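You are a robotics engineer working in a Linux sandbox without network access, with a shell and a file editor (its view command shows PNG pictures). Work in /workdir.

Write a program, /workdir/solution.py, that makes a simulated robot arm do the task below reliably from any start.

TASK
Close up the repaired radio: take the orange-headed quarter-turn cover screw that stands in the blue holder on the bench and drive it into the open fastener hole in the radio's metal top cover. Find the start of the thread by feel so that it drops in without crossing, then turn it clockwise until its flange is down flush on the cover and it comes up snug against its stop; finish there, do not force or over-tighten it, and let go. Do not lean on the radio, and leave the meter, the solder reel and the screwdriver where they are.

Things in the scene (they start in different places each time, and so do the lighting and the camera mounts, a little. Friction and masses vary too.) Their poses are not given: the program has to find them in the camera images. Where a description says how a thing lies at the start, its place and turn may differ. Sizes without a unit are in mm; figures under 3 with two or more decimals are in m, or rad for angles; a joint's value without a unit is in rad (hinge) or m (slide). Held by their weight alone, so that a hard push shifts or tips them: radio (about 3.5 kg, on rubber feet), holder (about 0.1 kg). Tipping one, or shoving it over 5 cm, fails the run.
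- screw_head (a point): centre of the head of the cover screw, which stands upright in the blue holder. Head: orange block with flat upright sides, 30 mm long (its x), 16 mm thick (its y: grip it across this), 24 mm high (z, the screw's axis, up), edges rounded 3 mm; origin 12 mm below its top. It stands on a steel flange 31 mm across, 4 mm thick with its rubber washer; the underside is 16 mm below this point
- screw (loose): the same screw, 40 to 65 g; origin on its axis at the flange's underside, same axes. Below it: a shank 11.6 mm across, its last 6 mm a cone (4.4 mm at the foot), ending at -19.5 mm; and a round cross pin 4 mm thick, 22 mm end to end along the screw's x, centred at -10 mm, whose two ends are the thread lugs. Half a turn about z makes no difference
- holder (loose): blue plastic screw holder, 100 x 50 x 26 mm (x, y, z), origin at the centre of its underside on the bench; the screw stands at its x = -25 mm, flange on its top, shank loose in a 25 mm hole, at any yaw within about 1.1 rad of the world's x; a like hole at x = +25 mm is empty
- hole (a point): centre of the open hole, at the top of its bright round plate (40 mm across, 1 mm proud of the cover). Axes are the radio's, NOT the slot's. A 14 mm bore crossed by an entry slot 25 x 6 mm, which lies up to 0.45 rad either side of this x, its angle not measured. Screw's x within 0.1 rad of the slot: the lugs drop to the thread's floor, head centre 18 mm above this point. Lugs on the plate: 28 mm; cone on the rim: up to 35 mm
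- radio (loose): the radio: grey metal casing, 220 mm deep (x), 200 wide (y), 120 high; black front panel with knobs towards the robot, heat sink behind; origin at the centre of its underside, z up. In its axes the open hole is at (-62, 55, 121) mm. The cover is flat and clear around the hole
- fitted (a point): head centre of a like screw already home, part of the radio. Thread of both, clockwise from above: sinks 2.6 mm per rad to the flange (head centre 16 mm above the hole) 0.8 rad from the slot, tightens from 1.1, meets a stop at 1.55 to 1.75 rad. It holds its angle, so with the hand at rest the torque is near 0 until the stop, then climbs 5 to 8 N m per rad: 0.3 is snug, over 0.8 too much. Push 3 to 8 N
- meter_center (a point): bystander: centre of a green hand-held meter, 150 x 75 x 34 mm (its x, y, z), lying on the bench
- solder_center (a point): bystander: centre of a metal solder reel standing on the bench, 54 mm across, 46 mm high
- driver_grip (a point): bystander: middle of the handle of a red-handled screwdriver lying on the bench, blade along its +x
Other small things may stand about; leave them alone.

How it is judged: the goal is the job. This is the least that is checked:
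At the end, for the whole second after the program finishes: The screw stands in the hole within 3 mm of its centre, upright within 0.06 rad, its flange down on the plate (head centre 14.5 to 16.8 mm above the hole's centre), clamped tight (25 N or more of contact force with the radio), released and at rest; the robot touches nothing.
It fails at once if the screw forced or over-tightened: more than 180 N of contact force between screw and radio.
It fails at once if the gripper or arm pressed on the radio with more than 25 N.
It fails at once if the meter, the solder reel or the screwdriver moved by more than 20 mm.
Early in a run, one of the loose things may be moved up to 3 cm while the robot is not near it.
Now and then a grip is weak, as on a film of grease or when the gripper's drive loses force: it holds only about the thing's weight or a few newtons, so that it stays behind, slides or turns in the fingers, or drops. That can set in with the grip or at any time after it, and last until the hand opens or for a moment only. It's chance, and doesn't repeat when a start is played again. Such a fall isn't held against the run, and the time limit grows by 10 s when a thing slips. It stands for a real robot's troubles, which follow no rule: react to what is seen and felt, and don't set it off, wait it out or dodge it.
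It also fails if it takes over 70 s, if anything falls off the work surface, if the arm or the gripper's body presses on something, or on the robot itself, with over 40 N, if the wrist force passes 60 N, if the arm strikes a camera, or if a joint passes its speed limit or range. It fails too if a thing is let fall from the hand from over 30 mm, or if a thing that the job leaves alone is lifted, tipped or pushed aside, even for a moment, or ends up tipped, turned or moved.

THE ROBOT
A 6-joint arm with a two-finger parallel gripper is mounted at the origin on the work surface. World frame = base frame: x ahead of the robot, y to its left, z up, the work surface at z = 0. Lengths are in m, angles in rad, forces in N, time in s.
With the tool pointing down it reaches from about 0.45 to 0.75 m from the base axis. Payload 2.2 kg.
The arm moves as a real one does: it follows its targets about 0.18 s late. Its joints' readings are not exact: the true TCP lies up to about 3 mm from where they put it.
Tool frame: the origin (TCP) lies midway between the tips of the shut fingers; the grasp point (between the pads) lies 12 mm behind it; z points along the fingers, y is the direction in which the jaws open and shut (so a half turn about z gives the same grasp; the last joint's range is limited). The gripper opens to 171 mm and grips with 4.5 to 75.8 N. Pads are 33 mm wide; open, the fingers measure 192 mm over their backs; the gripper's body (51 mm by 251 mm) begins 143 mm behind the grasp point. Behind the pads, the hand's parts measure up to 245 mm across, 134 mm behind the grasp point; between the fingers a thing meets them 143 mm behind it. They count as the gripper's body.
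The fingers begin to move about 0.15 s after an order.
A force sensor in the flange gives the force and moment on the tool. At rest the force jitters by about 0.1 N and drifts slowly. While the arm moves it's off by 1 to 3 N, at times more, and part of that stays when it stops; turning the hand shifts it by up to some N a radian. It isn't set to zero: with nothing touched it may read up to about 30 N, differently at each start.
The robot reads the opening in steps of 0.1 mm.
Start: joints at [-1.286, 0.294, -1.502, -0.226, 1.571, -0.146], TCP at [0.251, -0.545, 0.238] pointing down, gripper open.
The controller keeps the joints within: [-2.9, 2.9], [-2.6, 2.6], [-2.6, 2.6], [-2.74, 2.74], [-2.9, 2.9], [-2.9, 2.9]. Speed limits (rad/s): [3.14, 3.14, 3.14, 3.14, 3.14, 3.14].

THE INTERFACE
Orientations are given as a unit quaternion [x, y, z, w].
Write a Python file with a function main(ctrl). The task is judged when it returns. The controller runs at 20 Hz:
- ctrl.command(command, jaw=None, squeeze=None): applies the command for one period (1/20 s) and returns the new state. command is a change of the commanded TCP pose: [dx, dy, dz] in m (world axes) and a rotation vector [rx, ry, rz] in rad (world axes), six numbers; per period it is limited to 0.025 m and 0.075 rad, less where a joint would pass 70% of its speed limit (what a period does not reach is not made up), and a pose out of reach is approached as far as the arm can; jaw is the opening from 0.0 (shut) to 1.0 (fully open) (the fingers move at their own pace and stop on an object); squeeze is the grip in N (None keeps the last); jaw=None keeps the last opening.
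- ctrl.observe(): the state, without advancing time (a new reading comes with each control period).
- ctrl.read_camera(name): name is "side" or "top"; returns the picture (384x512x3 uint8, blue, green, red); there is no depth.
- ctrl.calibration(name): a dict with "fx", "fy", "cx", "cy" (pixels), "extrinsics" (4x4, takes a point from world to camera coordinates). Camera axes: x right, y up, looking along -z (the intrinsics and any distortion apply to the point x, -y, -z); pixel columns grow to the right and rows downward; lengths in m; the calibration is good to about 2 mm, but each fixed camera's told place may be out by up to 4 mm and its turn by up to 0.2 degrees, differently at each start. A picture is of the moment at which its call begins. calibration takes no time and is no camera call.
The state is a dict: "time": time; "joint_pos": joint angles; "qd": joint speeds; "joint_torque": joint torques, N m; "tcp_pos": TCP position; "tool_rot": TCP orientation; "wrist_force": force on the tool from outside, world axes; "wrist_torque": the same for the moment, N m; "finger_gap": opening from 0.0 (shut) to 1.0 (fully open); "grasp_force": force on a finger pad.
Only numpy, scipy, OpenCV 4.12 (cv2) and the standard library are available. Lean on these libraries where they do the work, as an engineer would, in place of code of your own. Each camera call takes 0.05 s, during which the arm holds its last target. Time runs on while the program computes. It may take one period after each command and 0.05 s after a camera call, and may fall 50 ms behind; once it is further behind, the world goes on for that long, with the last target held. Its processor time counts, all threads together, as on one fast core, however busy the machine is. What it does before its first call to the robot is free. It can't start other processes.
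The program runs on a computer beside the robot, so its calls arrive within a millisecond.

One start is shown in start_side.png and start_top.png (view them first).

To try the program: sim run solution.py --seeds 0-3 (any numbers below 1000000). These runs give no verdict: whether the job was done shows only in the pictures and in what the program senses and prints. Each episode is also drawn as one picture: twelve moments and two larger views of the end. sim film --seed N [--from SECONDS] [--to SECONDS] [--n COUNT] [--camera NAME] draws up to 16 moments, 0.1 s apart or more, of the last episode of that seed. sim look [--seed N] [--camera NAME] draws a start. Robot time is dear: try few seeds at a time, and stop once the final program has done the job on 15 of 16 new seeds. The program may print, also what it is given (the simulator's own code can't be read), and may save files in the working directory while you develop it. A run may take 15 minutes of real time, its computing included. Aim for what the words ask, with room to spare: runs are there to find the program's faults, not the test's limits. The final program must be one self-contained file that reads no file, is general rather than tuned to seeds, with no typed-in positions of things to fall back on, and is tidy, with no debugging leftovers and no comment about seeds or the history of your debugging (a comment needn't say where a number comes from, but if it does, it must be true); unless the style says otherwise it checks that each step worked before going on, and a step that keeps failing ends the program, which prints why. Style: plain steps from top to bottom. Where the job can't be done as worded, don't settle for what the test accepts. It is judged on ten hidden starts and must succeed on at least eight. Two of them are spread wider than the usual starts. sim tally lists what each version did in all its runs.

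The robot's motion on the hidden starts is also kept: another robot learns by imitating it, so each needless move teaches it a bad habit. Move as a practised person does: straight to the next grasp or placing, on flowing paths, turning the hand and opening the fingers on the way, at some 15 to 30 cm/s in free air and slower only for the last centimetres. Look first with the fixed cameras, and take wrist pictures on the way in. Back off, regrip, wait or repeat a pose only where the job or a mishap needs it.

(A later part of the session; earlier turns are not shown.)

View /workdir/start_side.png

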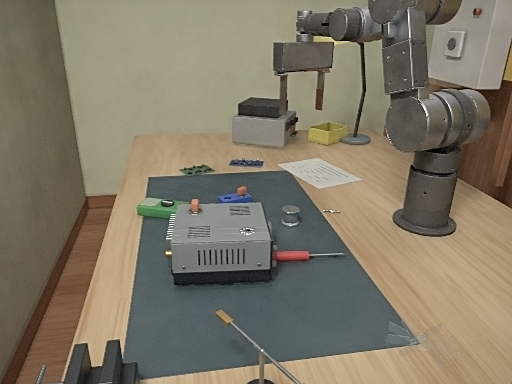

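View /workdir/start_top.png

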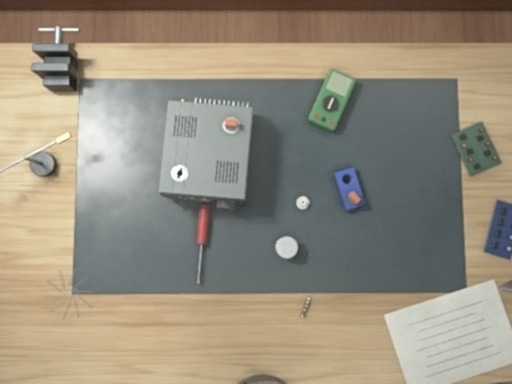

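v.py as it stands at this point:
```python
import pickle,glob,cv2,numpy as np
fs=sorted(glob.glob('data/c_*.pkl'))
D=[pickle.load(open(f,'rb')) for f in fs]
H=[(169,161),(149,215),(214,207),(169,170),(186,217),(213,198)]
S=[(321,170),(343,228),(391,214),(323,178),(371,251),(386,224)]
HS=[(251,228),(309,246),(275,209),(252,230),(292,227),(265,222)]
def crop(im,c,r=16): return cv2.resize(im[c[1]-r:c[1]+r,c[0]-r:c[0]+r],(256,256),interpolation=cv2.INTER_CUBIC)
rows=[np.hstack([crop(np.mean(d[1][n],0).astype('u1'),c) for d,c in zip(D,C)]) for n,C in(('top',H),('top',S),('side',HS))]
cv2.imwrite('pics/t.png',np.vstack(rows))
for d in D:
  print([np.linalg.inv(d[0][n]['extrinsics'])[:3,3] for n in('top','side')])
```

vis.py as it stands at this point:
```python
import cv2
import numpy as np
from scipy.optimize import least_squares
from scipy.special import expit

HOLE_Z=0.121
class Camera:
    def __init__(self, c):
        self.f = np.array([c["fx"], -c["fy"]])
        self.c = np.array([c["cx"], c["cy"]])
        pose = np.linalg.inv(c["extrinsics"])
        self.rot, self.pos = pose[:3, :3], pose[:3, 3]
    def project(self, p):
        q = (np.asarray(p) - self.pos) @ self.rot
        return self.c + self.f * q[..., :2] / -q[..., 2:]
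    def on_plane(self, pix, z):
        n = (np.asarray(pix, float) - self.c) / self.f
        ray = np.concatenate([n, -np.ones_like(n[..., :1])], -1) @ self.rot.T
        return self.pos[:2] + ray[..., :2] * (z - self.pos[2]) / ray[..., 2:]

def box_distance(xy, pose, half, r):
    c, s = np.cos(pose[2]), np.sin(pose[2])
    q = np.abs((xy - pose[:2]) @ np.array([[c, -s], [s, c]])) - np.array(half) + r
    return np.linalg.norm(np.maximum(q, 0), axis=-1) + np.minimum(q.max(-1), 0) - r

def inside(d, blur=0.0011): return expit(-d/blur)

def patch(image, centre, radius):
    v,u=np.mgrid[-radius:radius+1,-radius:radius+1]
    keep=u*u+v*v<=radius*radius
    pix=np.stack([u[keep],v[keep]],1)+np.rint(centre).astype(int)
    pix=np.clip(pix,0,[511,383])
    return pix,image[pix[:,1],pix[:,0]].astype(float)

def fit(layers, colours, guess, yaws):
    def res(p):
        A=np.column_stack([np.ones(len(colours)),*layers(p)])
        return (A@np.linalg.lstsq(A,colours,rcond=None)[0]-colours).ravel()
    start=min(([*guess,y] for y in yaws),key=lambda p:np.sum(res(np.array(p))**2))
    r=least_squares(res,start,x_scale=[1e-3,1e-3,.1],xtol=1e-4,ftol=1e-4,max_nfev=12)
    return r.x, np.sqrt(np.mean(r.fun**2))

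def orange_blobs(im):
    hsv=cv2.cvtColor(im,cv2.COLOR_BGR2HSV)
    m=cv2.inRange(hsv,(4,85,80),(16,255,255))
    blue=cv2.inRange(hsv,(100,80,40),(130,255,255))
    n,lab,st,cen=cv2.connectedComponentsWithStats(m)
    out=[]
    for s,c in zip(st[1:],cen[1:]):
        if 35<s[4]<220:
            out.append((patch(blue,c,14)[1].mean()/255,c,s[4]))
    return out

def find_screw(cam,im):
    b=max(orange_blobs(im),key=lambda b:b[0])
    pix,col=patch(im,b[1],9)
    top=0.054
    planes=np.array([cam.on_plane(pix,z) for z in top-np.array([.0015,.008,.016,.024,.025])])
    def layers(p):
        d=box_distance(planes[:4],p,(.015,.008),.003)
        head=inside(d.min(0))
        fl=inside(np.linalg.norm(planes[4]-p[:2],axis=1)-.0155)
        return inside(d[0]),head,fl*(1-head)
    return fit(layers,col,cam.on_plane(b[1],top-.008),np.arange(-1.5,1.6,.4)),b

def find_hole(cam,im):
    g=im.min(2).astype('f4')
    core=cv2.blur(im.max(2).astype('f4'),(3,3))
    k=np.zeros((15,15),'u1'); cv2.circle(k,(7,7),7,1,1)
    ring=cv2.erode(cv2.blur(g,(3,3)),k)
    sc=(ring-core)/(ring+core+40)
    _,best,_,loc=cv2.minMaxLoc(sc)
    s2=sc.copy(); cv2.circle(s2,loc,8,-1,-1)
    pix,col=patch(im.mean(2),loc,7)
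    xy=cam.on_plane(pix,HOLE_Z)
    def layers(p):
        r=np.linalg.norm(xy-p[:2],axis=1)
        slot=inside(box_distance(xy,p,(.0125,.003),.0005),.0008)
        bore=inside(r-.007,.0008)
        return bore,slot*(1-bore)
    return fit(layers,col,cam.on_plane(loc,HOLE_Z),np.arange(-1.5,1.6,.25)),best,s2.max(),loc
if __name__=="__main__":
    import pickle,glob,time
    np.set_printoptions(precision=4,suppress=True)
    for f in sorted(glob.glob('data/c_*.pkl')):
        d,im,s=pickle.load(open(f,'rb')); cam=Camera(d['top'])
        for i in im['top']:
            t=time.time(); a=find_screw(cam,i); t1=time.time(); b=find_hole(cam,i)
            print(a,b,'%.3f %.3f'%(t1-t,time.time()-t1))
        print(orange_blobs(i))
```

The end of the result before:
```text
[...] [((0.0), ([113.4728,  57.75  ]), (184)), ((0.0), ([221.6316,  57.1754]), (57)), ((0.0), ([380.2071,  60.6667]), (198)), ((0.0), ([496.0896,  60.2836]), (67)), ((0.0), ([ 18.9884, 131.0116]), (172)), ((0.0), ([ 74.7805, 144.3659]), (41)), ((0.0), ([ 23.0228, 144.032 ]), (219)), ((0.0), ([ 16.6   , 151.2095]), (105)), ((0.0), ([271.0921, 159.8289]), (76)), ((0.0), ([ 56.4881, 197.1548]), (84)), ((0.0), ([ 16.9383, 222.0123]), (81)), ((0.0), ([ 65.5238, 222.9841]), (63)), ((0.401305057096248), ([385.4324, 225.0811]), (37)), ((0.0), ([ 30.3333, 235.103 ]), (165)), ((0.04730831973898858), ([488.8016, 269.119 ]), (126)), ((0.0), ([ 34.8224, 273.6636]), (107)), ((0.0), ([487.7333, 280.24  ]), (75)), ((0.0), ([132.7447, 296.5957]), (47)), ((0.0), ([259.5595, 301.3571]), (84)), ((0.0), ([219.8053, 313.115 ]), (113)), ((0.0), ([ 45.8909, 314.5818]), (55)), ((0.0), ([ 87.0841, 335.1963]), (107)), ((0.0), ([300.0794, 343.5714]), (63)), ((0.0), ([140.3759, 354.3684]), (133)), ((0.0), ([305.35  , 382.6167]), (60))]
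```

```bash
cd /workdir; cat > v2.py <<'E'
from vis import *
import pickle,glob
np.set_printoptions(precision=4,suppress=True,linewidth=200)
rows=[]
S=[(321,170),(343,228),(391,214),(323,178),(371,251),(386,224)]
for f,sc in zip(sorted(glob.glob('data/c_*.pkl')),S):
    d,im,s=pickle.load(open(f,'rb')); cam=Camera(d['top']); i=im['top'][0]
    (p0,_),_,_,loc=find_hole(cam,i)
    pix,col=patch(i.mean(2),loc,12); xy=cam.on_plane(pix,HOLE_Z)
    def layers(p):
        r=np.linalg.norm(xy-p[:2],axis=1)
        slot=inside(box_distance(xy,p,(.0125,.003),.0005),.0009)
        bore=inside(r-.007,.0009)
        return bore,slot*(1-bore),inside(r-.02,.0009)
    p,e=fit(layers,col,p0[:2],[p0[2]])
    m=np.linalg.norm(xy-p[:2],axis=1)>.0165
    pp,_=fit(lambda p:[inside(np.linalg.norm(xy[m]-p[:2],axis=1)-.02,.0009)],col[m],p0[:2],[0])
    print(p0,p,pp,e)
    A=np.column_stack([np.ones(len(col)),*layers(p)]); mod=A@np.linalg.lstsq(A,col,rcond=None)[0]
    o=[]
    for v in (col,mod,128+col-mod):
        a=np.zeros((25,25)); q=pix-loc+12; a[q[:,1],q[:,0]]=v; o.append(cv2.resize(a.clip(0,255),(250,250),interpolation=0))
    rows.append(np.vstack(o))
    lab=cv2.cvtColor(i,cv2.COLOR_BGR2Lab).astype(int)-[0,128,128]
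    print(' head',lab[sc[1],sc[0]],i[sc[1],sc[0]],'wood',lab[330,200],'holder',lab[sc[1]-12,sc[0]-5])
cv2.imwrite('pics/t.png',np.hstack(rows))
E
python3 v2.py
```

View /workdir/pics/t.png

```text
[ 0.6099  0.2131 -0.2904] [ 0.6094  0.2134 -0.2837] [0.6085 0.2147 0.    ] 16.785766175897624
 head [155  19  25] [104 133 192] wood [165   6  20] holder [110   7 -28]
[0.4561 0.2818 0.3099] [0.4566 0.2819 0.3007] [0.4578 0.2819 0.    ] 15.800721135575241
 head [172  21  25] [120 149 215] wood [189   6  23] holder [112   7 -27]
[0.5019 0.116  0.1453] [0.5016 0.1159 0.152 ] [0.5007 0.1158 0.    ] 11.566403661562434
 head [168  20  24] [119 146 208] wood [224   0  20] holder [128   6 -28]
[0.5895 0.205  0.0026] [0.589  0.2051 0.0035] [0.5879 0.2056 0.    ] 13.731275028351586
 head [189  19  27] [134 169 231] wood [220   3  21] holder [ 82   6 -26]
[ 0.471  0.172 -0.208] [ 0.4702  0.1724 -0.1932] [0.4694 0.1735 0.    ] 17.21147597677258
 head [152  21  22] [107 129 191] wood [182   2  16] holder [115   9 -31]
[ 0.5205  0.1224 -0.3586] [ 0.5205  0.1226 -0.3575] [0.5207 0.1236 0.    ] 11.963795319874997
 head [158  21  21] [114 135 196] wood [186   6  20] holder [109   6 -25]
[ WARN:0@0.618] global loadsave.cpp:1063 imwrite_ Unsupported depth image for selected encoder is fallbacked to CV_8U.
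```

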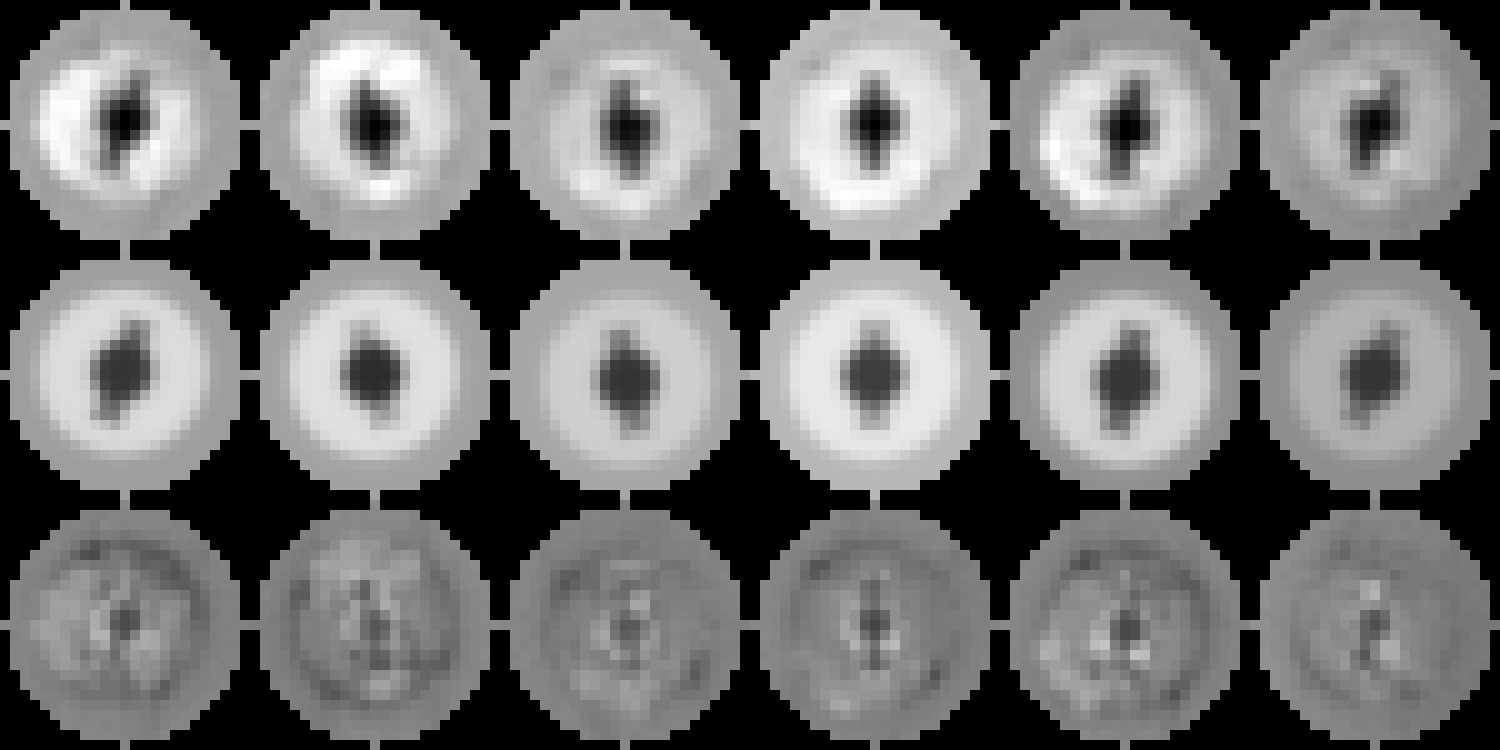

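```bash
cd /workdir; mkdir -p logs; python3 - <<'E'
s=open('vis.py').read().split('if __name__')[0]
a=s.index('def orange_blobs'); b=s.index('def find_screw')
s=s[:a]+'''def orange_blobs(im):
    lab=cv2.cvtColor(im,cv2.COLOR_BGR2Lab)
    m=cv2.inRange(lab,(60,141,136),(255,255,255))
    blue=cv2.inRange(lab,(0,0,0),(255,255,116))
    n,lab,st,cen=cv2.connectedComponentsWithStats(m)
    return [(patch(blue,c,14)[1].mean()/255,c,s[4]) for s,c in zip(st[1:],cen[1:]) if 25<s[4]<220]

'''+s[b:]
open('vis0.py','w').write(s)
E
cat > logwrap.py <<'E'

import pickle as _pk, time as _tm
class _Log:
    def __init__(s,c): s.c=c; s.rows=[]; s.pics=[]; s.cal={n:c.calibration(n) for n in('top','side')}; s.first=c.observe(); s.extra={}
    def command(s,u,jaw=None,squeeze=None):
        r=s.c.command(u,jaw=jaw,squeeze=squeeze); s.rows.append((np.array(u,float),jaw,squeeze,r)); return r
    def observe(s): return s.c.observe()
    def calibration(s,n): return s.c.calibration(n)
    def read_camera(s,n):
        st=s.c.observe(); im=s.c.read_camera(n); s.pics.append((n,st,im)); return im
_main=main
def main(ctrl):
    l=_Log(ctrl)
    try: _main(l)
    finally:
        name='/workdir/logs/%d.pkl'%(_tm.time_ns()//1000%10**11)
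        _pk.dump(dict(rows=l.rows,pics=l.pics,cal=l.cal,first=l.first),open(name,'wb')); print('LOG',name)
E
cat > e1_body.py <<'E'
from scipy.spatial.transform import Rotation as R
def down(y): return R.from_euler('z',y)*R.from_euler('x',np.pi)
def main(ctrl):
    np.set_printoptions(precision=4,suppress=True)
    s=ctrl.observe(); print(s)
    P=s['tcp_pos'].copy(); Q=R.from_quat(s['tool_rot'])
    cam=Camera(ctrl.calibration('top')); im=ctrl.read_camera('top'); ctrl.read_camera('side')
    sc=find_screw(cam,im)[0][0]; h=find_hole(cam,im)[0][0]; print(sc,h)
    def step(p,q,**k):
        nonlocal P,Q,s
        s=ctrl.command(np.r_[p-P,(q*Q.inv()).as_rotvec()],**k); P=np.array(p); Q=q
    def move(p,yaw,T,hold=10,**k):
        p0=P.copy(); q0=Q; rv=(down(yaw)*Q.inv()).as_rotvec(); n=int(T*20)
        for i in range(1,n+1):
            u=i/n; u=u*u*(3-2*u); step(p0+(p-p0)*u,R.from_rotvec(rv*u)*q0,**k)
        for i in range(hold): step(P,Q)
        print('%.2f'%s['time'],'err',s['tcp_pos']-P,(R.from_quat(s['tool_rot'])*Q.inv()).as_rotvec(),s['wrist_force'],s['finger_gap']*171,s['grasp_force'])
    def pics(): ctrl.read_camera('top'); ctrl.read_camera('side')
    move(np.r_[sc[:2],.12],sc[2],2.2,jaw=.3); pics()
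    sc=find_screw(cam,im)[0][0]
    e=s['tcp_pos']-P
    move(np.r_[sc[:2],.036]-e,sc[2],1); pics()
    move(P,sc[2],.8,jaw=0,squeeze=30); pics()
    move(P+[0,0,.16],sc[2],1); pics()
    move(np.r_[h[:2],.19],h[2],2); pics()
    e=s['tcp_pos']-P
    move(np.r_[h[:2],.155]-e,h[2],.8); pics()
    f0=s['wrist_force']
    for i in range(200):
        step(P-[0,0,.0003],Q)
        if s['wrist_force'][2]-f0[2]>5: break
    move(P,h[2],.2); pics()
E
cat vis0.py e1_body.py logwrap.py > e1.py; sim run e1.py --seeds 1
```

```text
seed 1: ran (14.87 s, 0.07 s of it while the program computed)
  peaks (forces smoothed over 0.04 s; joint_speed as a share of its limit): {'wrist_N': 7.93, 'joint_speed': 0.24}
  printed:
    {'time': 0.0, 'joint_pos': array([-1.2864,  0.2943, -1.5124, -0.2203,  1.5709, -0.1463]), 'qd': array([-0.0027,  0.0002, -0.0004, -0.0001, -0.0007,  0.0006]), 'joint_torque': array([  0.0226, -46.2597,  27.9114,  -6.2858,  -0.0129,   0.0176]), 'tcp_pos': array([ 0.2489, -0.5398,  0.2322]), 'tool_rot': array([ 0.8419, -0.5397, -0.0059, -0.0052]), 'wrist_force': array([ 1.0818, -7.7821, -3.4152]), 'wrist_torque': array([0.0284, 0.011 , 0.0064]), 'grasp_force': 0.0, 'finger_gap': 0.9998249912495626}
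    [ 0.4773 -0.325  -0.0462] [0.5019 0.116  0.1453]
    2.88 err [ 0.0014 -0.0057  0.0065] [-0.0033 -0.0155 -0.0006] [ 1.9096 -3.9265 -3.5579] 51.348879943997204 0.0
    4.47 err [ 0.0019 -0.0056  0.0069] [-0.0037 -0.0161  0.0002] [ 2.1753 -4.1137 -3.363 ] 51.348879943997204 0.0
    5.88 err [ 0.0018 -0.0055  0.0064] [-0.0034 -0.0158  0.0001] [ 2.2677 -4.303  -1.9926] 15.9109205460273 29.912452697753906
    7.47 err [ 0.0013 -0.0051  0.0053] [-0.002  -0.0143  0.0001] [ 2.0639 -4.3062 -3.8979] 15.9109205460273 29.908027946949005
    10.07 err [ 0.0016 -0.0059  0.0064] [-0.0002 -0.0159 -0.0006] [ 2.0089 -4.1215 -3.8235] 15.9109205460273 29.90842044353485
    11.47 err [ 0.0018 -0.0054  0.0066] [-0.     -0.0162  0.0001] [ 2.5029 -3.9568 -3.7324] 15.9109205460273 29.908154010772705
    13.47 err [ 0.0031 -0.0053  0.008 ] [ 0.0001 -0.0202  0.0001] [ 0.1252 -3.6444  5.0025] 15.9109205460273 29.928761422634125
    LOG /workdir/logs/21749490047.pkl
seed 1 drawn, picture: /workdir/pics/film_7_1.png
1 run
```

View /workdir/pics/film_7_1.png

```bash
cd /workdir; python3 -c "import matplotlib; print(matplotlib.__version__)"; cat > show.py <<'E'
import pickle,sys,cv2,numpy as np,glob
from scipy.spatial.transform import Rotation as R
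np.set_printoptions(precision=2,suppress=True,linewidth=220,floatmode='fixed',sign=' ')
L=pickle.load(open(sys.argv[1],'rb')); t0,t1=float(sys.argv[2]),float(sys.argv[3]); st=int(sys.argv[4]) if len(sys.argv)>4 else 1
P=L['first']['tcp_pos'].copy(); Q=R.from_quat(L['first']['tool_rot'])
for i,(u,j,q,s) in enumerate(L['rows']):
    P=P+u[:3]; Q=R.from_rotvec(u[3:])*Q
    if t0<=s['time']<=t1 and i%st==0:
        m=R.from_quat(s['tool_rot']).as_matrix(); c=Q.as_matrix()
        print('%.2f'%s['time'],P*1e3,s['tcp_pos']*1e3,'yaw %.3f %.3f'%(np.arctan2(c[1,0],c[0,0]),np.arctan2(m[1,0],m[0,0])),'tilt',m[:2,2]*1e3,'F',s['wrist_force'],'T',s['wrist_torque']*10,'%.1f %.1f'%(s['finger_gap']*171,s['grasp_force']))
E
python3 show.py logs/21749490047.pkl 0 3 3;python3 show.py logs/21749490047.pkl 4.4 6.5 1; python3 show.py logs/21749490047.pkl 11.4 14; python3 - <<'E'
import pickle,cv2,numpy as np
L=pickle.load(open('/workdir/logs/21749490047.pkl','rb'))
p=[x[2] for x in L['pics']]
cv2.imwrite('/workdir/pics/t.png',np.vstack([np.hstack([p[i] for i in r]) for r in((2,4,8),(10,12,14),(9,11,13))]))
E
```

View /workdir/pics/t.png

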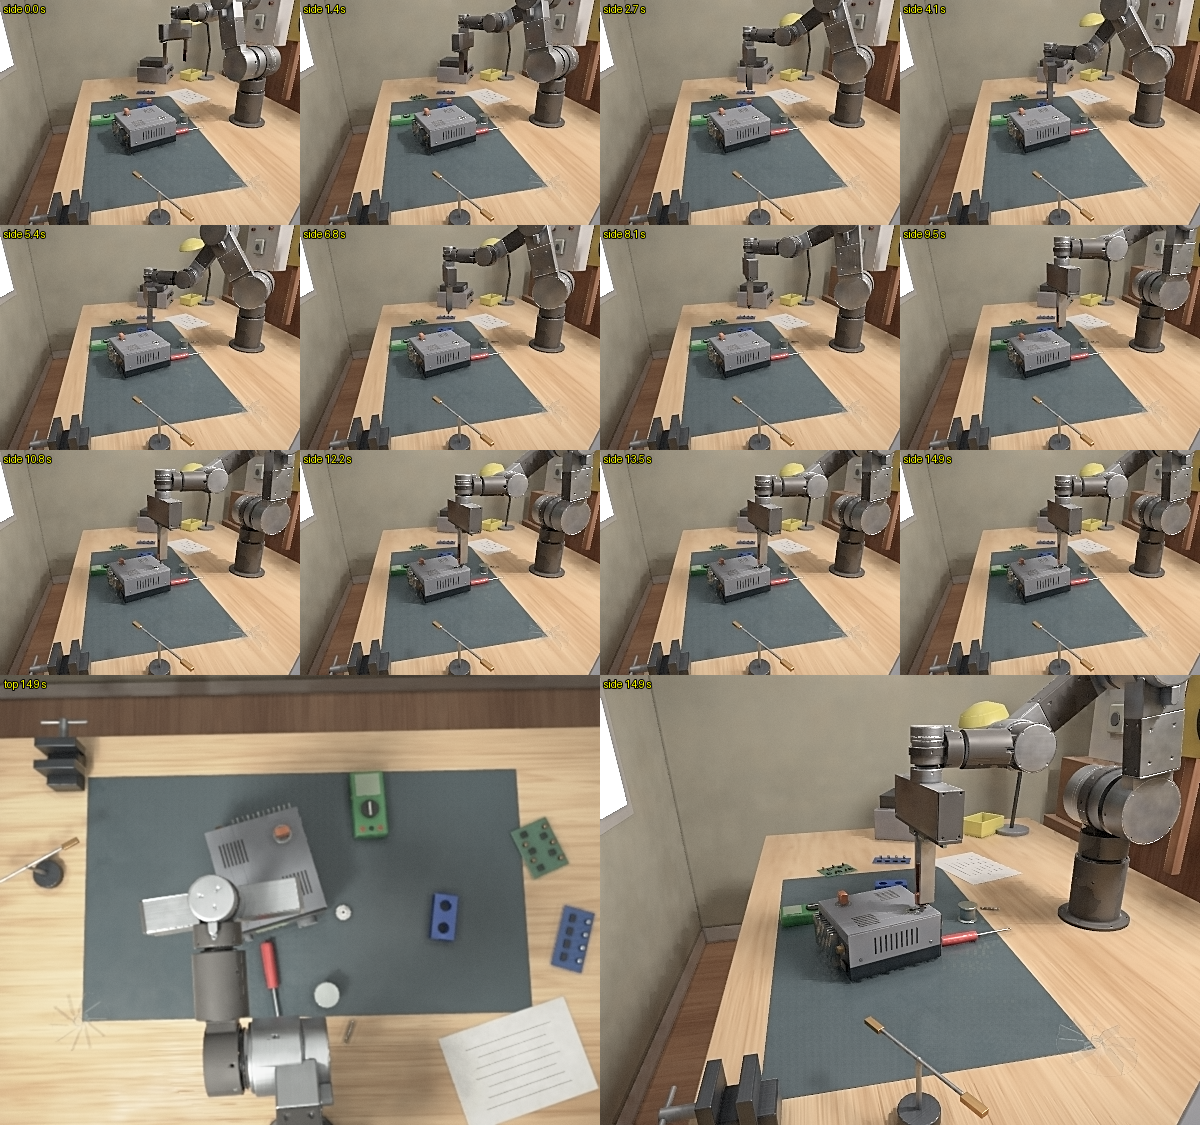

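```text
0.23 [ 249.29 -539.44  232.01] [ 248.96 -539.76  232.20] yaw -1.138 -1.140 tilt [-4.28 15.07] F [ 1.08 -7.88 -3.53] T [ 0.02  0.06 -0.13] 171.0 0.0
0.38 [ 254.26 -534.77  229.57] [ 249.74 -540.22  232.98] yaw -1.115 -1.136 tilt [-3.63 12.23] F [ 0.10 -7.94 -4.47] T [ 0.25  0.46 -0.04] 168.2 0.0
0.53 [ 264.44 -525.19  224.57] [ 255.44 -538.69  234.28] yaw -1.066 -1.113 tilt [-1.02  3.23] F [ 0.34 -7.27 -2.39] T [-0.33  0.46 -0.10] 151.2 0.0
0.68 [ 278.96 -511.53  217.43] [ 265.34 -530.16  230.07] yaw -0.996 -1.067 tilt [-0.37  1.47] F [ 0.29 -7.63 -3.85] T [ 0.12  0.44 -0.12] 132.2 0.0
0.82 [ 296.95 -494.60  208.59] [ 279.67 -517.59  223.91] yaw -0.910 -1.000 tilt [ 1.17 -0.56] F [ 0.76 -7.48 -3.50] T [ 0.12  0.47 -0.21] 113.1 0.0
0.97 [ 317.55 -475.23  198.47] [ 297.28 -501.43  215.59] yaw -0.811 -0.917 tilt [ 2.48 -1.67] F [ 2.22 -7.68 -3.27] T [ 0.35  0.39 -0.22] 94.2 0.0
1.12 [ 339.89 -454.22  187.49] [ 317.44 -482.59  205.81] yaw -0.704 -0.821 tilt [ 3.83 -2.40] F [ 1.21 -7.04 -3.59] T [ 0.33  0.35 -0.25] 75.2 0.0
1.27 [ 363.10 -432.39  176.09] [ 339.41 -461.99  195.17] yaw -0.593 -0.716 tilt [ 5.41 -3.07] F [ 2.29 -5.84 -2.50] T [ 0.16  0.29 -0.38] 56.3 0.0
1.43 [ 386.30 -410.56  164.69] [ 362.58 -440.81  185.14] yaw -0.482 -0.606 tilt [ 8.21 -5.50] F [ 4.19 -5.34 -3.78] T [ 0.37  0.30 -0.41] 51.5 0.0
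1.57 [ 408.64 -389.55  153.71] [ 385.51 -418.99  173.65] yaw -0.375 -0.496 tilt [ 9.68 -5.21] F [ 1.90 -4.70 -4.53] T [ 0.63  0.29 -0.37] 51.3 0.0
1.73 [ 429.24 -370.17  143.59] [ 407.78 -397.98  162.70] yaw -0.276 -0.390 tilt [11.36 -5.16] F [ 1.24 -5.67 -3.32] T [ 0.72  0.29 -0.49] 51.3 0.0
1.88 [ 447.24 -353.24  134.75] [ 428.38 -378.43  152.48] yaw -0.190 -0.291 tilt [12.82 -4.84] F [ 2.70 -4.17 -1.60] T [ 0.40  0.44 -0.31] 51.3 0.0
2.02 [ 461.76 -339.58  127.61] [ 446.50 -361.31  143.40] yaw -0.120 -0.204 tilt [14.04 -4.44] F [ 2.42 -4.67 -3.70] T [ 0.67  0.21 -0.37] 51.3 0.0
2.17 [ 471.94 -330.01  122.61] [ 460.92 -347.48  135.45] yaw -0.072 -0.133 tilt [14.26 -3.43] F [ 3.79 -3.16 -3.85] T [ 0.55  0.56 -0.65] 51.3 0.0
2.33 [ 476.91 -325.33  120.17] [ 470.71 -337.07  129.25] yaw -0.048 -0.083 tilt [13.47 -1.77] F [ 2.54 -4.01 -3.27] T [ 0.82  0.38 -0.46] 51.3 0.0
2.48 [ 477.26 -325.01  120.00] [ 476.41 -332.28  126.96] yaw -0.046 -0.057 tilt [14.56 -2.47] F [ 2.48 -4.16 -3.68] T [ 0.55  0.47 -0.53] 51.3 0.0
2.62 [ 477.26 -325.01  120.00] [ 478.14 -331.21  126.69] yaw -0.046 -0.049 tilt [15.38 -3.35] F [ 2.05 -3.89 -3.37] T [ 0.44  0.86 -0.60] 51.3 0.0
2.77 [ 477.26 -325.01  120.00] [ 478.55 -330.90  126.57] yaw -0.046 -0.047 tilt [15.50 -3.48] F [ 1.81 -4.15 -3.38] T [ 0.38  0.76 -0.45] 51.3 0.0
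4.42 [ 475.83 -319.28   29.53] [ 477.76 -324.98   36.54] yaw -0.046 -0.046 tilt [16.22 -3.81] F [ 2.19 -4.27 -3.26] T [ 0.49  0.81 -0.40] 51.3 0.0
4.47 [ 475.83 -319.28   29.53] [ 477.70 -324.93   36.39] yaw -0.046 -0.046 tilt [16.08 -3.67] F [ 2.18 -4.11 -3.36] T [ 0.27  0.77 -0.64] 51.3 0.0
4.62 [ 475.83 -319.28   29.53] [ 477.58 -324.81   36.09] yaw -0.046 -0.046 tilt [15.76 -3.38] F [ 2.37 -4.24 -3.39] T [ 0.34  0.90 -0.57] 51.3 0.0
4.67 [ 475.83 -319.28   29.53] [ 477.56 -324.79   36.04] yaw -0.046 -0.046 tilt [15.69 -3.32] F [ 2.15 -4.35 -3.51] T [ 0.20  0.61 -0.53] 51.3 0.0
4.72 [ 475.83 -319.28   29.53] [ 477.53 -324.77   35.99] yaw -0.046 -0.046 tilt [15.63 -3.25] F [ 2.27 -4.18 -3.36] T [ 0.40  0.77 -0.46] 51.3 0.0
4.78 [ 475.83 -319.28   29.53] [ 477.52 -324.75   35.95] yaw -0.046 -0.046 tilt [15.58 -3.21] F [ 2.17 -4.00 -3.18] T [ 0.21  0.67 -0.52] 48.6 0.0
4.83 [ 475.83 -319.28   29.53] [ 477.50 -324.74   35.92] yaw -0.046 -0.046 tilt [15.55 -3.17] F [ 2.30 -3.94 -3.38] T [ 0.51  0.65 -0.37] 43.5 0.0
4.88 [ 475.83 -319.28   29.53] [ 477.49 -324.73   35.90] yaw -0.046 -0.046 tilt [15.52 -3.15] F [ 2.27 -4.01 -3.16] T [ 0.30  0.83 -0.48] 37.6 0.0
4.92 [ 475.83 -319.28   29.53] [ 477.49 -324.72   35.88] yaw -0.046 -0.046 tilt [15.49 -3.13] F [ 2.17 -4.08 -3.27] T [ 0.32  0.71 -0.48] 31.4 0.0
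4.97 [ 475.83 -319.28   29.53] [ 477.45 -324.94   35.97] yaw -0.046 -0.046 tilt [15.49 -3.55] F [ 2.16 -4.92 -2.86] T [-1.05  0.92 -0.53] 25.2 0.2
5.03 [ 475.83 -319.28   29.53] [ 477.49 -325.02   36.05] yaw -0.046 -0.046 tilt [15.57 -3.83] F [ 2.10 -5.11 -2.90] T [-1.57  1.09 -0.68] 18.8 0.3
5.08 [ 475.83 -319.28   29.53] [ 477.58 -324.79   35.98] yaw -0.046 -0.046 tilt [15.71 -3.45] F [ 2.15 -4.27 -2.54] T [-0.38  0.46 -0.50] 15.9 29.9
5.12 [ 475.83 -319.28   29.53] [ 477.60 -324.81   36.01] yaw -0.046 -0.046 tilt [15.81 -3.38] F [ 2.38 -4.20 -2.60] T [ 0.39  0.69 -0.50] 15.9 29.9
5.17 [ 475.83 -319.28   29.53] [ 477.59 -324.80   35.99] yaw -0.046 -0.046 tilt [15.78 -3.36] F [ 2.32 -4.15 -2.54] T [ 0.37  0.49 -0.50] 15.9 29.9
5.22 [ 475.83 -319.28   29.53] [ 477.60 -324.79   36.01] yaw -0.046 -0.046 tilt [15.75 -3.42] F [ 2.34 -4.13 -2.62] T [ 0.17  0.72 -0.31] 15.9 29.9
5.28 [ 475.83 -319.28   29.53] [ 477.59 -324.81   35.99] yaw -0.046 -0.046 tilt [15.80 -3.34] F [ 2.57 -4.01 -2.35] T [ 0.42  0.46 -0.42] 15.9 29.9
5.33 [ 475.83 -319.28   29.53] [ 477.59 -324.80   36.00] yaw -0.046 -0.046 tilt [15.76 -3.41] F [ 2.28 -4.18 -2.44] T [-0.01  0.61 -0.41] 15.9 29.9
5.38 [ 475.83 -319.28   29.53] [ 477.59 -324.80   36.00] yaw -0.046 -0.046 tilt [15.78 -3.37] F [ 2.32 -4.14 -2.76] T [ 0.28  0.69 -0.51] 15.9 29.9
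5.42 [ 475.83 -319.28   29.53] [ 477.59 -324.80   35.99] yaw -0.046 -0.046 tilt [15.78 -3.38] F [ 2.41 -4.11 -2.53] T [ 0.19  0.39 -0.56] 15.9 29.9
5.47 [ 475.83 -319.28   29.53] [ 477.59 -324.79   35.98] yaw -0.046 -0.046 tilt [15.78 -3.39] F [ 2.25 -4.08 -2.28] T [ 0.21  0.41 -0.25] 15.9 29.9
5.53 [ 475.83 -319.28   29.53] [ 477.59 -324.80   35.97] yaw -0.046 -0.046 tilt [15.79 -3.36] F [ 2.49 -4.19 -2.13] T [ 0.41  0.56 -0.60] 15.9 29.9
5.58 [ 475.83 -319.28   29.53] [ 477.59 -324.79   35.97] yaw -0.046 -0.046 tilt [15.77 -3.39] F [ 2.29 -4.20 -2.12] T [ 0.09  0.44 -0.48] 15.9 29.9
5.62 [ 475.83 -319.28   29.53] [ 477.59 -324.80   35.97] yaw -0.046 -0.046 tilt [15.79 -3.37] F [ 2.41 -4.09 -2.07] T [ 0.12  0.37 -0.68] 15.9 29.9
5.67 [ 475.83 -319.28   29.53] [ 477.59 -324.79   35.97] yaw -0.046 -0.046 tilt [15.78 -3.38] F [ 2.45 -3.99 -2.01] T [-0.02  0.53 -0.46] 15.9 29.9
5.72 [ 475.83 -319.28   29.53] [ 477.59 -324.79   35.97] yaw -0.046 -0.046 tilt [15.79 -3.38] F [ 2.31 -4.13 -1.96] T [ 0.25  0.47 -0.50] 15.9 29.9
5.78 [ 475.83 -319.28   29.53] [ 477.59 -324.79   35.97] yaw -0.046 -0.046 tilt [15.79 -3.38] F [ 2.18 -3.99 -1.93] T [ 0.19  0.35 -0.59] 15.9 29.9
5.83 [ 475.83 -319.28   29.53] [ 477.59 -324.79   35.96] yaw -0.046 -0.046 tilt [15.78 -3.38] F [ 2.46 -4.40 -1.83] T [ 0.11  0.35 -0.56] 15.9 29.9
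5.88 [ 475.83 -319.28   29.53] [ 477.59 -324.79   35.96] yaw -0.046 -0.046 tilt [15.79 -3.38] F [ 2.27 -4.30 -1.99] T [ 0.02  0.37 -0.28] 15.9 29.9
6.03 [ 475.83 -319.28   30.69] [ 477.59 -324.79   35.96] yaw -0.046 -0.046 tilt [15.79 -3.38] F [ 2.27 -4.21 -2.13] T [ 0.07  0.28 -0.59] 15.9 29.9
6.08 [ 475.83 -319.28   34.01] [ 477.57 -324.77   35.95] yaw -0.046 -0.046 tilt [15.68 -3.28] F [ 2.81 -4.67 -1.49] T [-1.35 -1.04 -0.34] 15.9 29.9
6.12 [ 475.83 -319.28   39.25] [ 477.17 -324.42   35.98] yaw -0.046 -0.046 tilt [14.58 -2.07] F [ 3.49 -4.66 -2.39] T [-1.51 -2.06 -0.55] 15.9 29.9
6.17 [ 475.83 -319.28   46.17] [ 475.86 -323.29   36.26] yaw -0.046 -0.046 tilt [ 11.16   0.88] F [ 2.05 -4.47 -4.73] T [ 0.05  0.60 -0.59] 15.9 29.9
6.22 [ 475.83 -319.28   54.53] [ 474.70 -322.11   38.08] yaw -0.046 -0.046 tilt [ 8.10  3.82] F [ 1.73 -2.88 -6.12] T [ 0.87  1.34 -0.62] 15.9 29.9
6.28 [ 475.83 -319.28   64.09] [ 474.74 -322.18   42.95] yaw -0.046 -0.046 tilt [ 8.15  3.75] F [ 1.92 -3.74 -5.89] T [ 0.51  1.34 -0.32] 15.9 29.9
6.33 [ 475.83 -319.28   74.61] [ 475.56 -322.98   50.21] yaw -0.046 -0.046 tilt [ 10.15   1.84] F [ 1.90 -4.33 -5.82] T [ 0.09  0.55 -0.50] 15.9 29.9
6.38 [ 475.83 -319.28   85.85] [ 476.12 -323.45   58.39] yaw -0.046 -0.046 tilt [ 11.41   0.71] F [ 1.71 -3.72 -5.16] T [ 0.15  0.56 -0.48] 15.9 29.9
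6.42 [ 475.83 -319.28   97.57] [ 476.22 -323.55   67.20] yaw -0.046 -0.046 tilt [ 11.55   0.56] F [ 3.62 -3.02 -4.69] T [ 0.40  0.75 -0.19] 15.9 29.9
6.47 [ 475.83 -319.28  109.53] [ 476.29 -323.63   76.91] yaw -0.046 -0.046 tilt [ 11.61   0.48] F [ 3.45 -4.58 -6.24] T [ 0.14  0.75 -0.50] 15.9 29.9
11.43 [ 500.22  121.89  148.60] [ 502.03  116.47  155.32] yaw 0.145 0.145 tilt [16.35 -0.01] F [ 2.68 -3.64 -3.81] T [ 0.16  0.79 -0.64] 15.9 29.9
11.47 [ 500.22  121.89  148.60] [ 501.99  116.47  155.23] yaw 0.145 0.145 tilt [16.23 -0.02] F [ 2.50 -3.96 -3.73] T [ 0.29  0.92 -0.48] 15.9 29.9
11.62 [ 500.22  121.89  148.30] [ 501.92  116.48  155.07] yaw 0.145 0.145 tilt [16.00 -0.03] F [ 2.51 -3.84 -3.80] T [ 0.01  0.67 -0.58] 15.9 29.9
11.68 [ 500.22  121.89  148.00] [ 501.93  116.48  155.02] yaw 0.145 0.145 tilt [16.04 -0.03] F [ 2.68 -4.00 -3.65] T [ 0.23  0.80 -0.53] 15.9 29.9
11.72 [ 500.22  121.89  147.70] [ 501.96  116.49  154.91] yaw 0.145 0.145 tilt [16.12 -0.02] F [ 2.48 -3.98 -3.53] T [ 0.23  0.63 -0.50] 15.9 29.9
11.78 [ 500.22  121.89  147.40] [ 501.94  116.49  154.70] yaw 0.145 0.145 tilt [16.06 -0.03] F [ 2.64 -3.65 -3.80] T [ 0.00  0.95 -0.42] 15.9 29.9
11.82 [ 500.22  121.89  147.10] [ 501.89  116.48  154.40] yaw 0.145 0.145 tilt [15.91 -0.04] F [ 2.48 -3.87 -3.72] T [ 0.05  0.80 -0.71] 15.9 29.9
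11.88 [ 500.22  121.89  146.80] [ 501.84  116.47  154.08] yaw 0.145 0.145 tilt [15.75 -0.09] F [ 2.36 -3.99 -3.61] T [ 0.06  0.86 -0.62] 15.9 29.9
11.93 [ 500.22  121.89  146.50] [ 501.82  116.45  153.76] yaw 0.145 0.145 tilt [15.67 -0.13] F [ 2.62 -4.00 -3.57] T [-0.00  0.86 -0.65] 15.9 29.9
11.97 [ 500.22  121.89  146.20] [ 501.82  116.46  153.47] yaw 0.145 0.145 tilt [15.65 -0.12] F [ 2.54 -4.27 -3.61] T [-0.02  0.79 -0.67] 15.9 29.9
12.03 [ 500.22  121.89  145.90] [ 501.82  116.46  153.18] yaw 0.145 0.145 tilt [15.65 -0.13] F [ 2.81 -4.19 -3.69] T [ 0.13  0.80 -0.68] 15.9 29.9
12.07 [ 500.22  121.89  145.60] [ 501.83  116.45  152.89] yaw 0.145 0.145 tilt [15.66 -0.13] F [ 2.68 -3.95 -3.83] T [-0.05  0.83 -0.67] 15.9 29.9
12.12 [ 500.22  121.89  145.30] [ 501.83  116.46  152.60] yaw 0.145 0.145 tilt [15.66 -0.12] F [ 2.84 -4.07 -3.74] T [ 0.13  0.83 -0.66] 15.9 29.9
12.18 [ 500.22  121.89  145.00] [ 501.83  116.46  152.30] yaw 0.145 0.145 tilt [15.67 -0.12] F [ 2.38 -3.95 -3.60] T [ 0.16  0.83 -0.80] 15.9 29.9
12.22 [ 500.22  121.89  144.70] [ 501.83  116.46  152.01] yaw 0.145 0.145 tilt [15.68 -0.13] F [ 2.44 -3.78 -3.18] T [ 0.10  0.82 -0.83] 15.9 29.9
12.28 [ 500.22  121.89  144.40] [ 501.83  116.46  151.71] yaw 0.145 0.145 tilt [15.68 -0.13] F [ 2.50 -3.79 -3.58] T [ 0.16  0.63 -0.61] 15.9 29.9
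12.32 [ 500.22  121.89  144.10] [ 501.83  116.46  151.41] yaw 0.145 0.145 tilt [15.68 -0.12] F [ 2.69 -3.94 -3.42] T [ 0.20  0.72 -0.72] 15.9 29.9
12.38 [ 500.22  121.89  143.80] [ 501.83  116.46  151.12] yaw 0.145 0.145 tilt [15.69 -0.12] F [ 2.35 -4.06 -3.53] T [ 0.15  0.66 -0.55] 15.9 29.9
12.43 [ 500.22  121.89  143.50] [ 501.83  116.45  150.82] yaw 0.145 0.145 tilt [15.69 -0.12] F [ 2.29 -3.95 -3.07] T [ 0.09  0.71 -0.53] 15.9 29.9
12.47 [ 500.22  121.89  143.20] [ 501.83  116.45  150.52] yaw 0.145 0.145 tilt [15.70 -0.13] F [ 2.22 -3.80 -3.08] T [ 0.12  0.60 -0.42] 15.9 29.9
12.53 [ 500.22  121.89  142.90] [ 501.83  116.46  150.22] yaw 0.145 0.145 tilt [15.69 -0.12] F [ 2.19 -3.76 -2.86] T [ 0.14  0.87 -0.39] 15.9 29.9
12.57 [ 500.22  121.89  142.60] [ 501.83  116.46  149.92] yaw 0.145 0.145 tilt [15.70 -0.12] F [ 2.32 -3.53 -2.75] T [ 0.20  0.66 -0.67] 15.9 29.9
12.62 [ 500.22  121.89  142.30] [ 501.99  116.47  149.79] yaw 0.145 0.145 tilt [16.15 -0.10] F [ 1.86 -3.47 -1.60] T [-0.08  1.48 -0.50] 15.9 29.9
12.68 [ 500.22  121.89  142.00] [ 502.24  116.49  149.76] yaw 0.145 0.145 tilt [16.87 -0.05] F [ 1.84 -3.25 -0.46] T [ 0.25  1.99 -0.52] 15.9 29.9
12.72 [ 500.22  121.89  141.70] [ 502.45  116.50  149.70] yaw 0.145 0.145 tilt [17.50 -0.03] F [ 1.29 -3.63  0.20] T [ 0.11  2.43 -0.63] 15.9 29.9
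12.78 [ 500.22  121.89  141.40] [ 502.64  116.52  149.64] yaw 0.145 0.145 tilt [ 18.09   0.02] F [ 0.87 -3.48  1.56] T [-0.10  3.46 -0.63] 15.9 29.9
12.82 [ 500.22  121.89  141.40] [ 502.84  116.53  149.57] yaw 0.145 0.145 tilt [ 18.67   0.04] F [ 0.56 -3.35  2.89] T [-0.02  4.35 -0.67] 15.9 29.9
12.88 [ 500.22  121.89  141.40] [ 503.00  116.54  149.50] yaw 0.145 0.145 tilt [ 19.15   0.08] F [ 0.41 -3.38  4.13] T [-0.09  5.64 -0.41] 15.9 29.9
12.93 [ 500.22  121.89  141.40] [ 503.13  116.55  149.47] yaw 0.145 0.145 tilt [ 19.53   0.10] F [ 0.42 -3.62  4.78] T [-0.16  5.63 -0.43] 15.9 29.9
12.97 [ 500.22  121.89  141.40] [ 503.22  116.56  149.45] yaw 0.145 0.145 tilt [ 19.78   0.12] F [ 0.34 -3.65  4.78] T [-0.23  6.05 -0.40] 15.9 29.9
13.03 [ 500.22  121.89  141.40] [ 503.28  116.56  149.45] yaw 0.145 0.145 tilt [ 19.96   0.12] F [ 0.14 -3.53  4.92] T [-0.06  5.55 -0.58] 15.9 29.9
13.07 [ 500.22  121.89  141.40] [ 503.30  116.56  149.44] yaw 0.145 0.145 tilt [ 20.04   0.12] F [ 0.03 -3.40  5.13] T [-0.04  6.17 -0.70] 15.9 29.9
13.12 [ 500.22  121.89  141.40] [ 503.31  116.56  149.43] yaw 0.145 0.145 tilt [ 20.08   0.12] F [ 0.15 -3.50  5.31] T [-0.32  6.53 -0.74] 15.9 29.9
13.18 [ 500.22  121.89  141.40] [ 503.35  116.56  149.45] yaw 0.145 0.145 tilt [ 20.18   0.14] F [ 0.35 -3.60  4.76] T [ 0.10  5.23 -0.61] 15.9 29.9
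13.22 [ 500.22  121.89  141.40] [ 503.36  116.56  149.45] yaw 0.145 0.145 tilt [ 20.22   0.13] F [ 0.25 -3.70  4.74] T [-0.18  5.41 -0.57] 15.9 29.9
13.28 [ 500.22  121.89  141.40] [ 503.36  116.56  149.44] yaw 0.145 0.145 tilt [ 20.22   0.14] F [ 0.13 -3.72  4.87] T [-0.10  5.32 -0.60] 15.9 29.9
13.32 [ 500.22  121.89  141.40] [ 503.36  116.56  149.44] yaw 0.145 0.145 tilt [ 20.23   0.13] F [ 0.38 -3.61  4.84] T [-0.13  5.49 -0.46] 15.9 29.9
13.38 [ 500.22  121.89  141.40] [ 503.36  116.57  149.44] yaw 0.145 0.145 tilt [ 20.23   0.14] F [ 0.24 -3.50  5.00] T [-0.01  5.55 -0.47] 15.9 29.9
13.43 [ 500.22  121.89  141.40] [ 503.36  116.56  149.44] yaw 0.145 0.145 tilt [ 20.23   0.13] F [ 0.38 -3.63  4.80] T [-0.20  5.56 -0.42] 15.9 29.9
13.47 [ 500.22  121.89  141.40] [ 503.36  116.56  149.44] yaw 0.145 0.145 tilt [ 20.23   0.14] F [ 0.13 -3.64  5.00] T [-0.18  5.58 -0.61] 15.9 29.9
Traceback (most recent call last):
  File "<string>", line 1, in <module>
    import matplotlib; print(matplotlib.__version__)
    ^^^^^^^^^^^^^^^^^
ModuleNotFoundError: No module named 'matplotlib'
```

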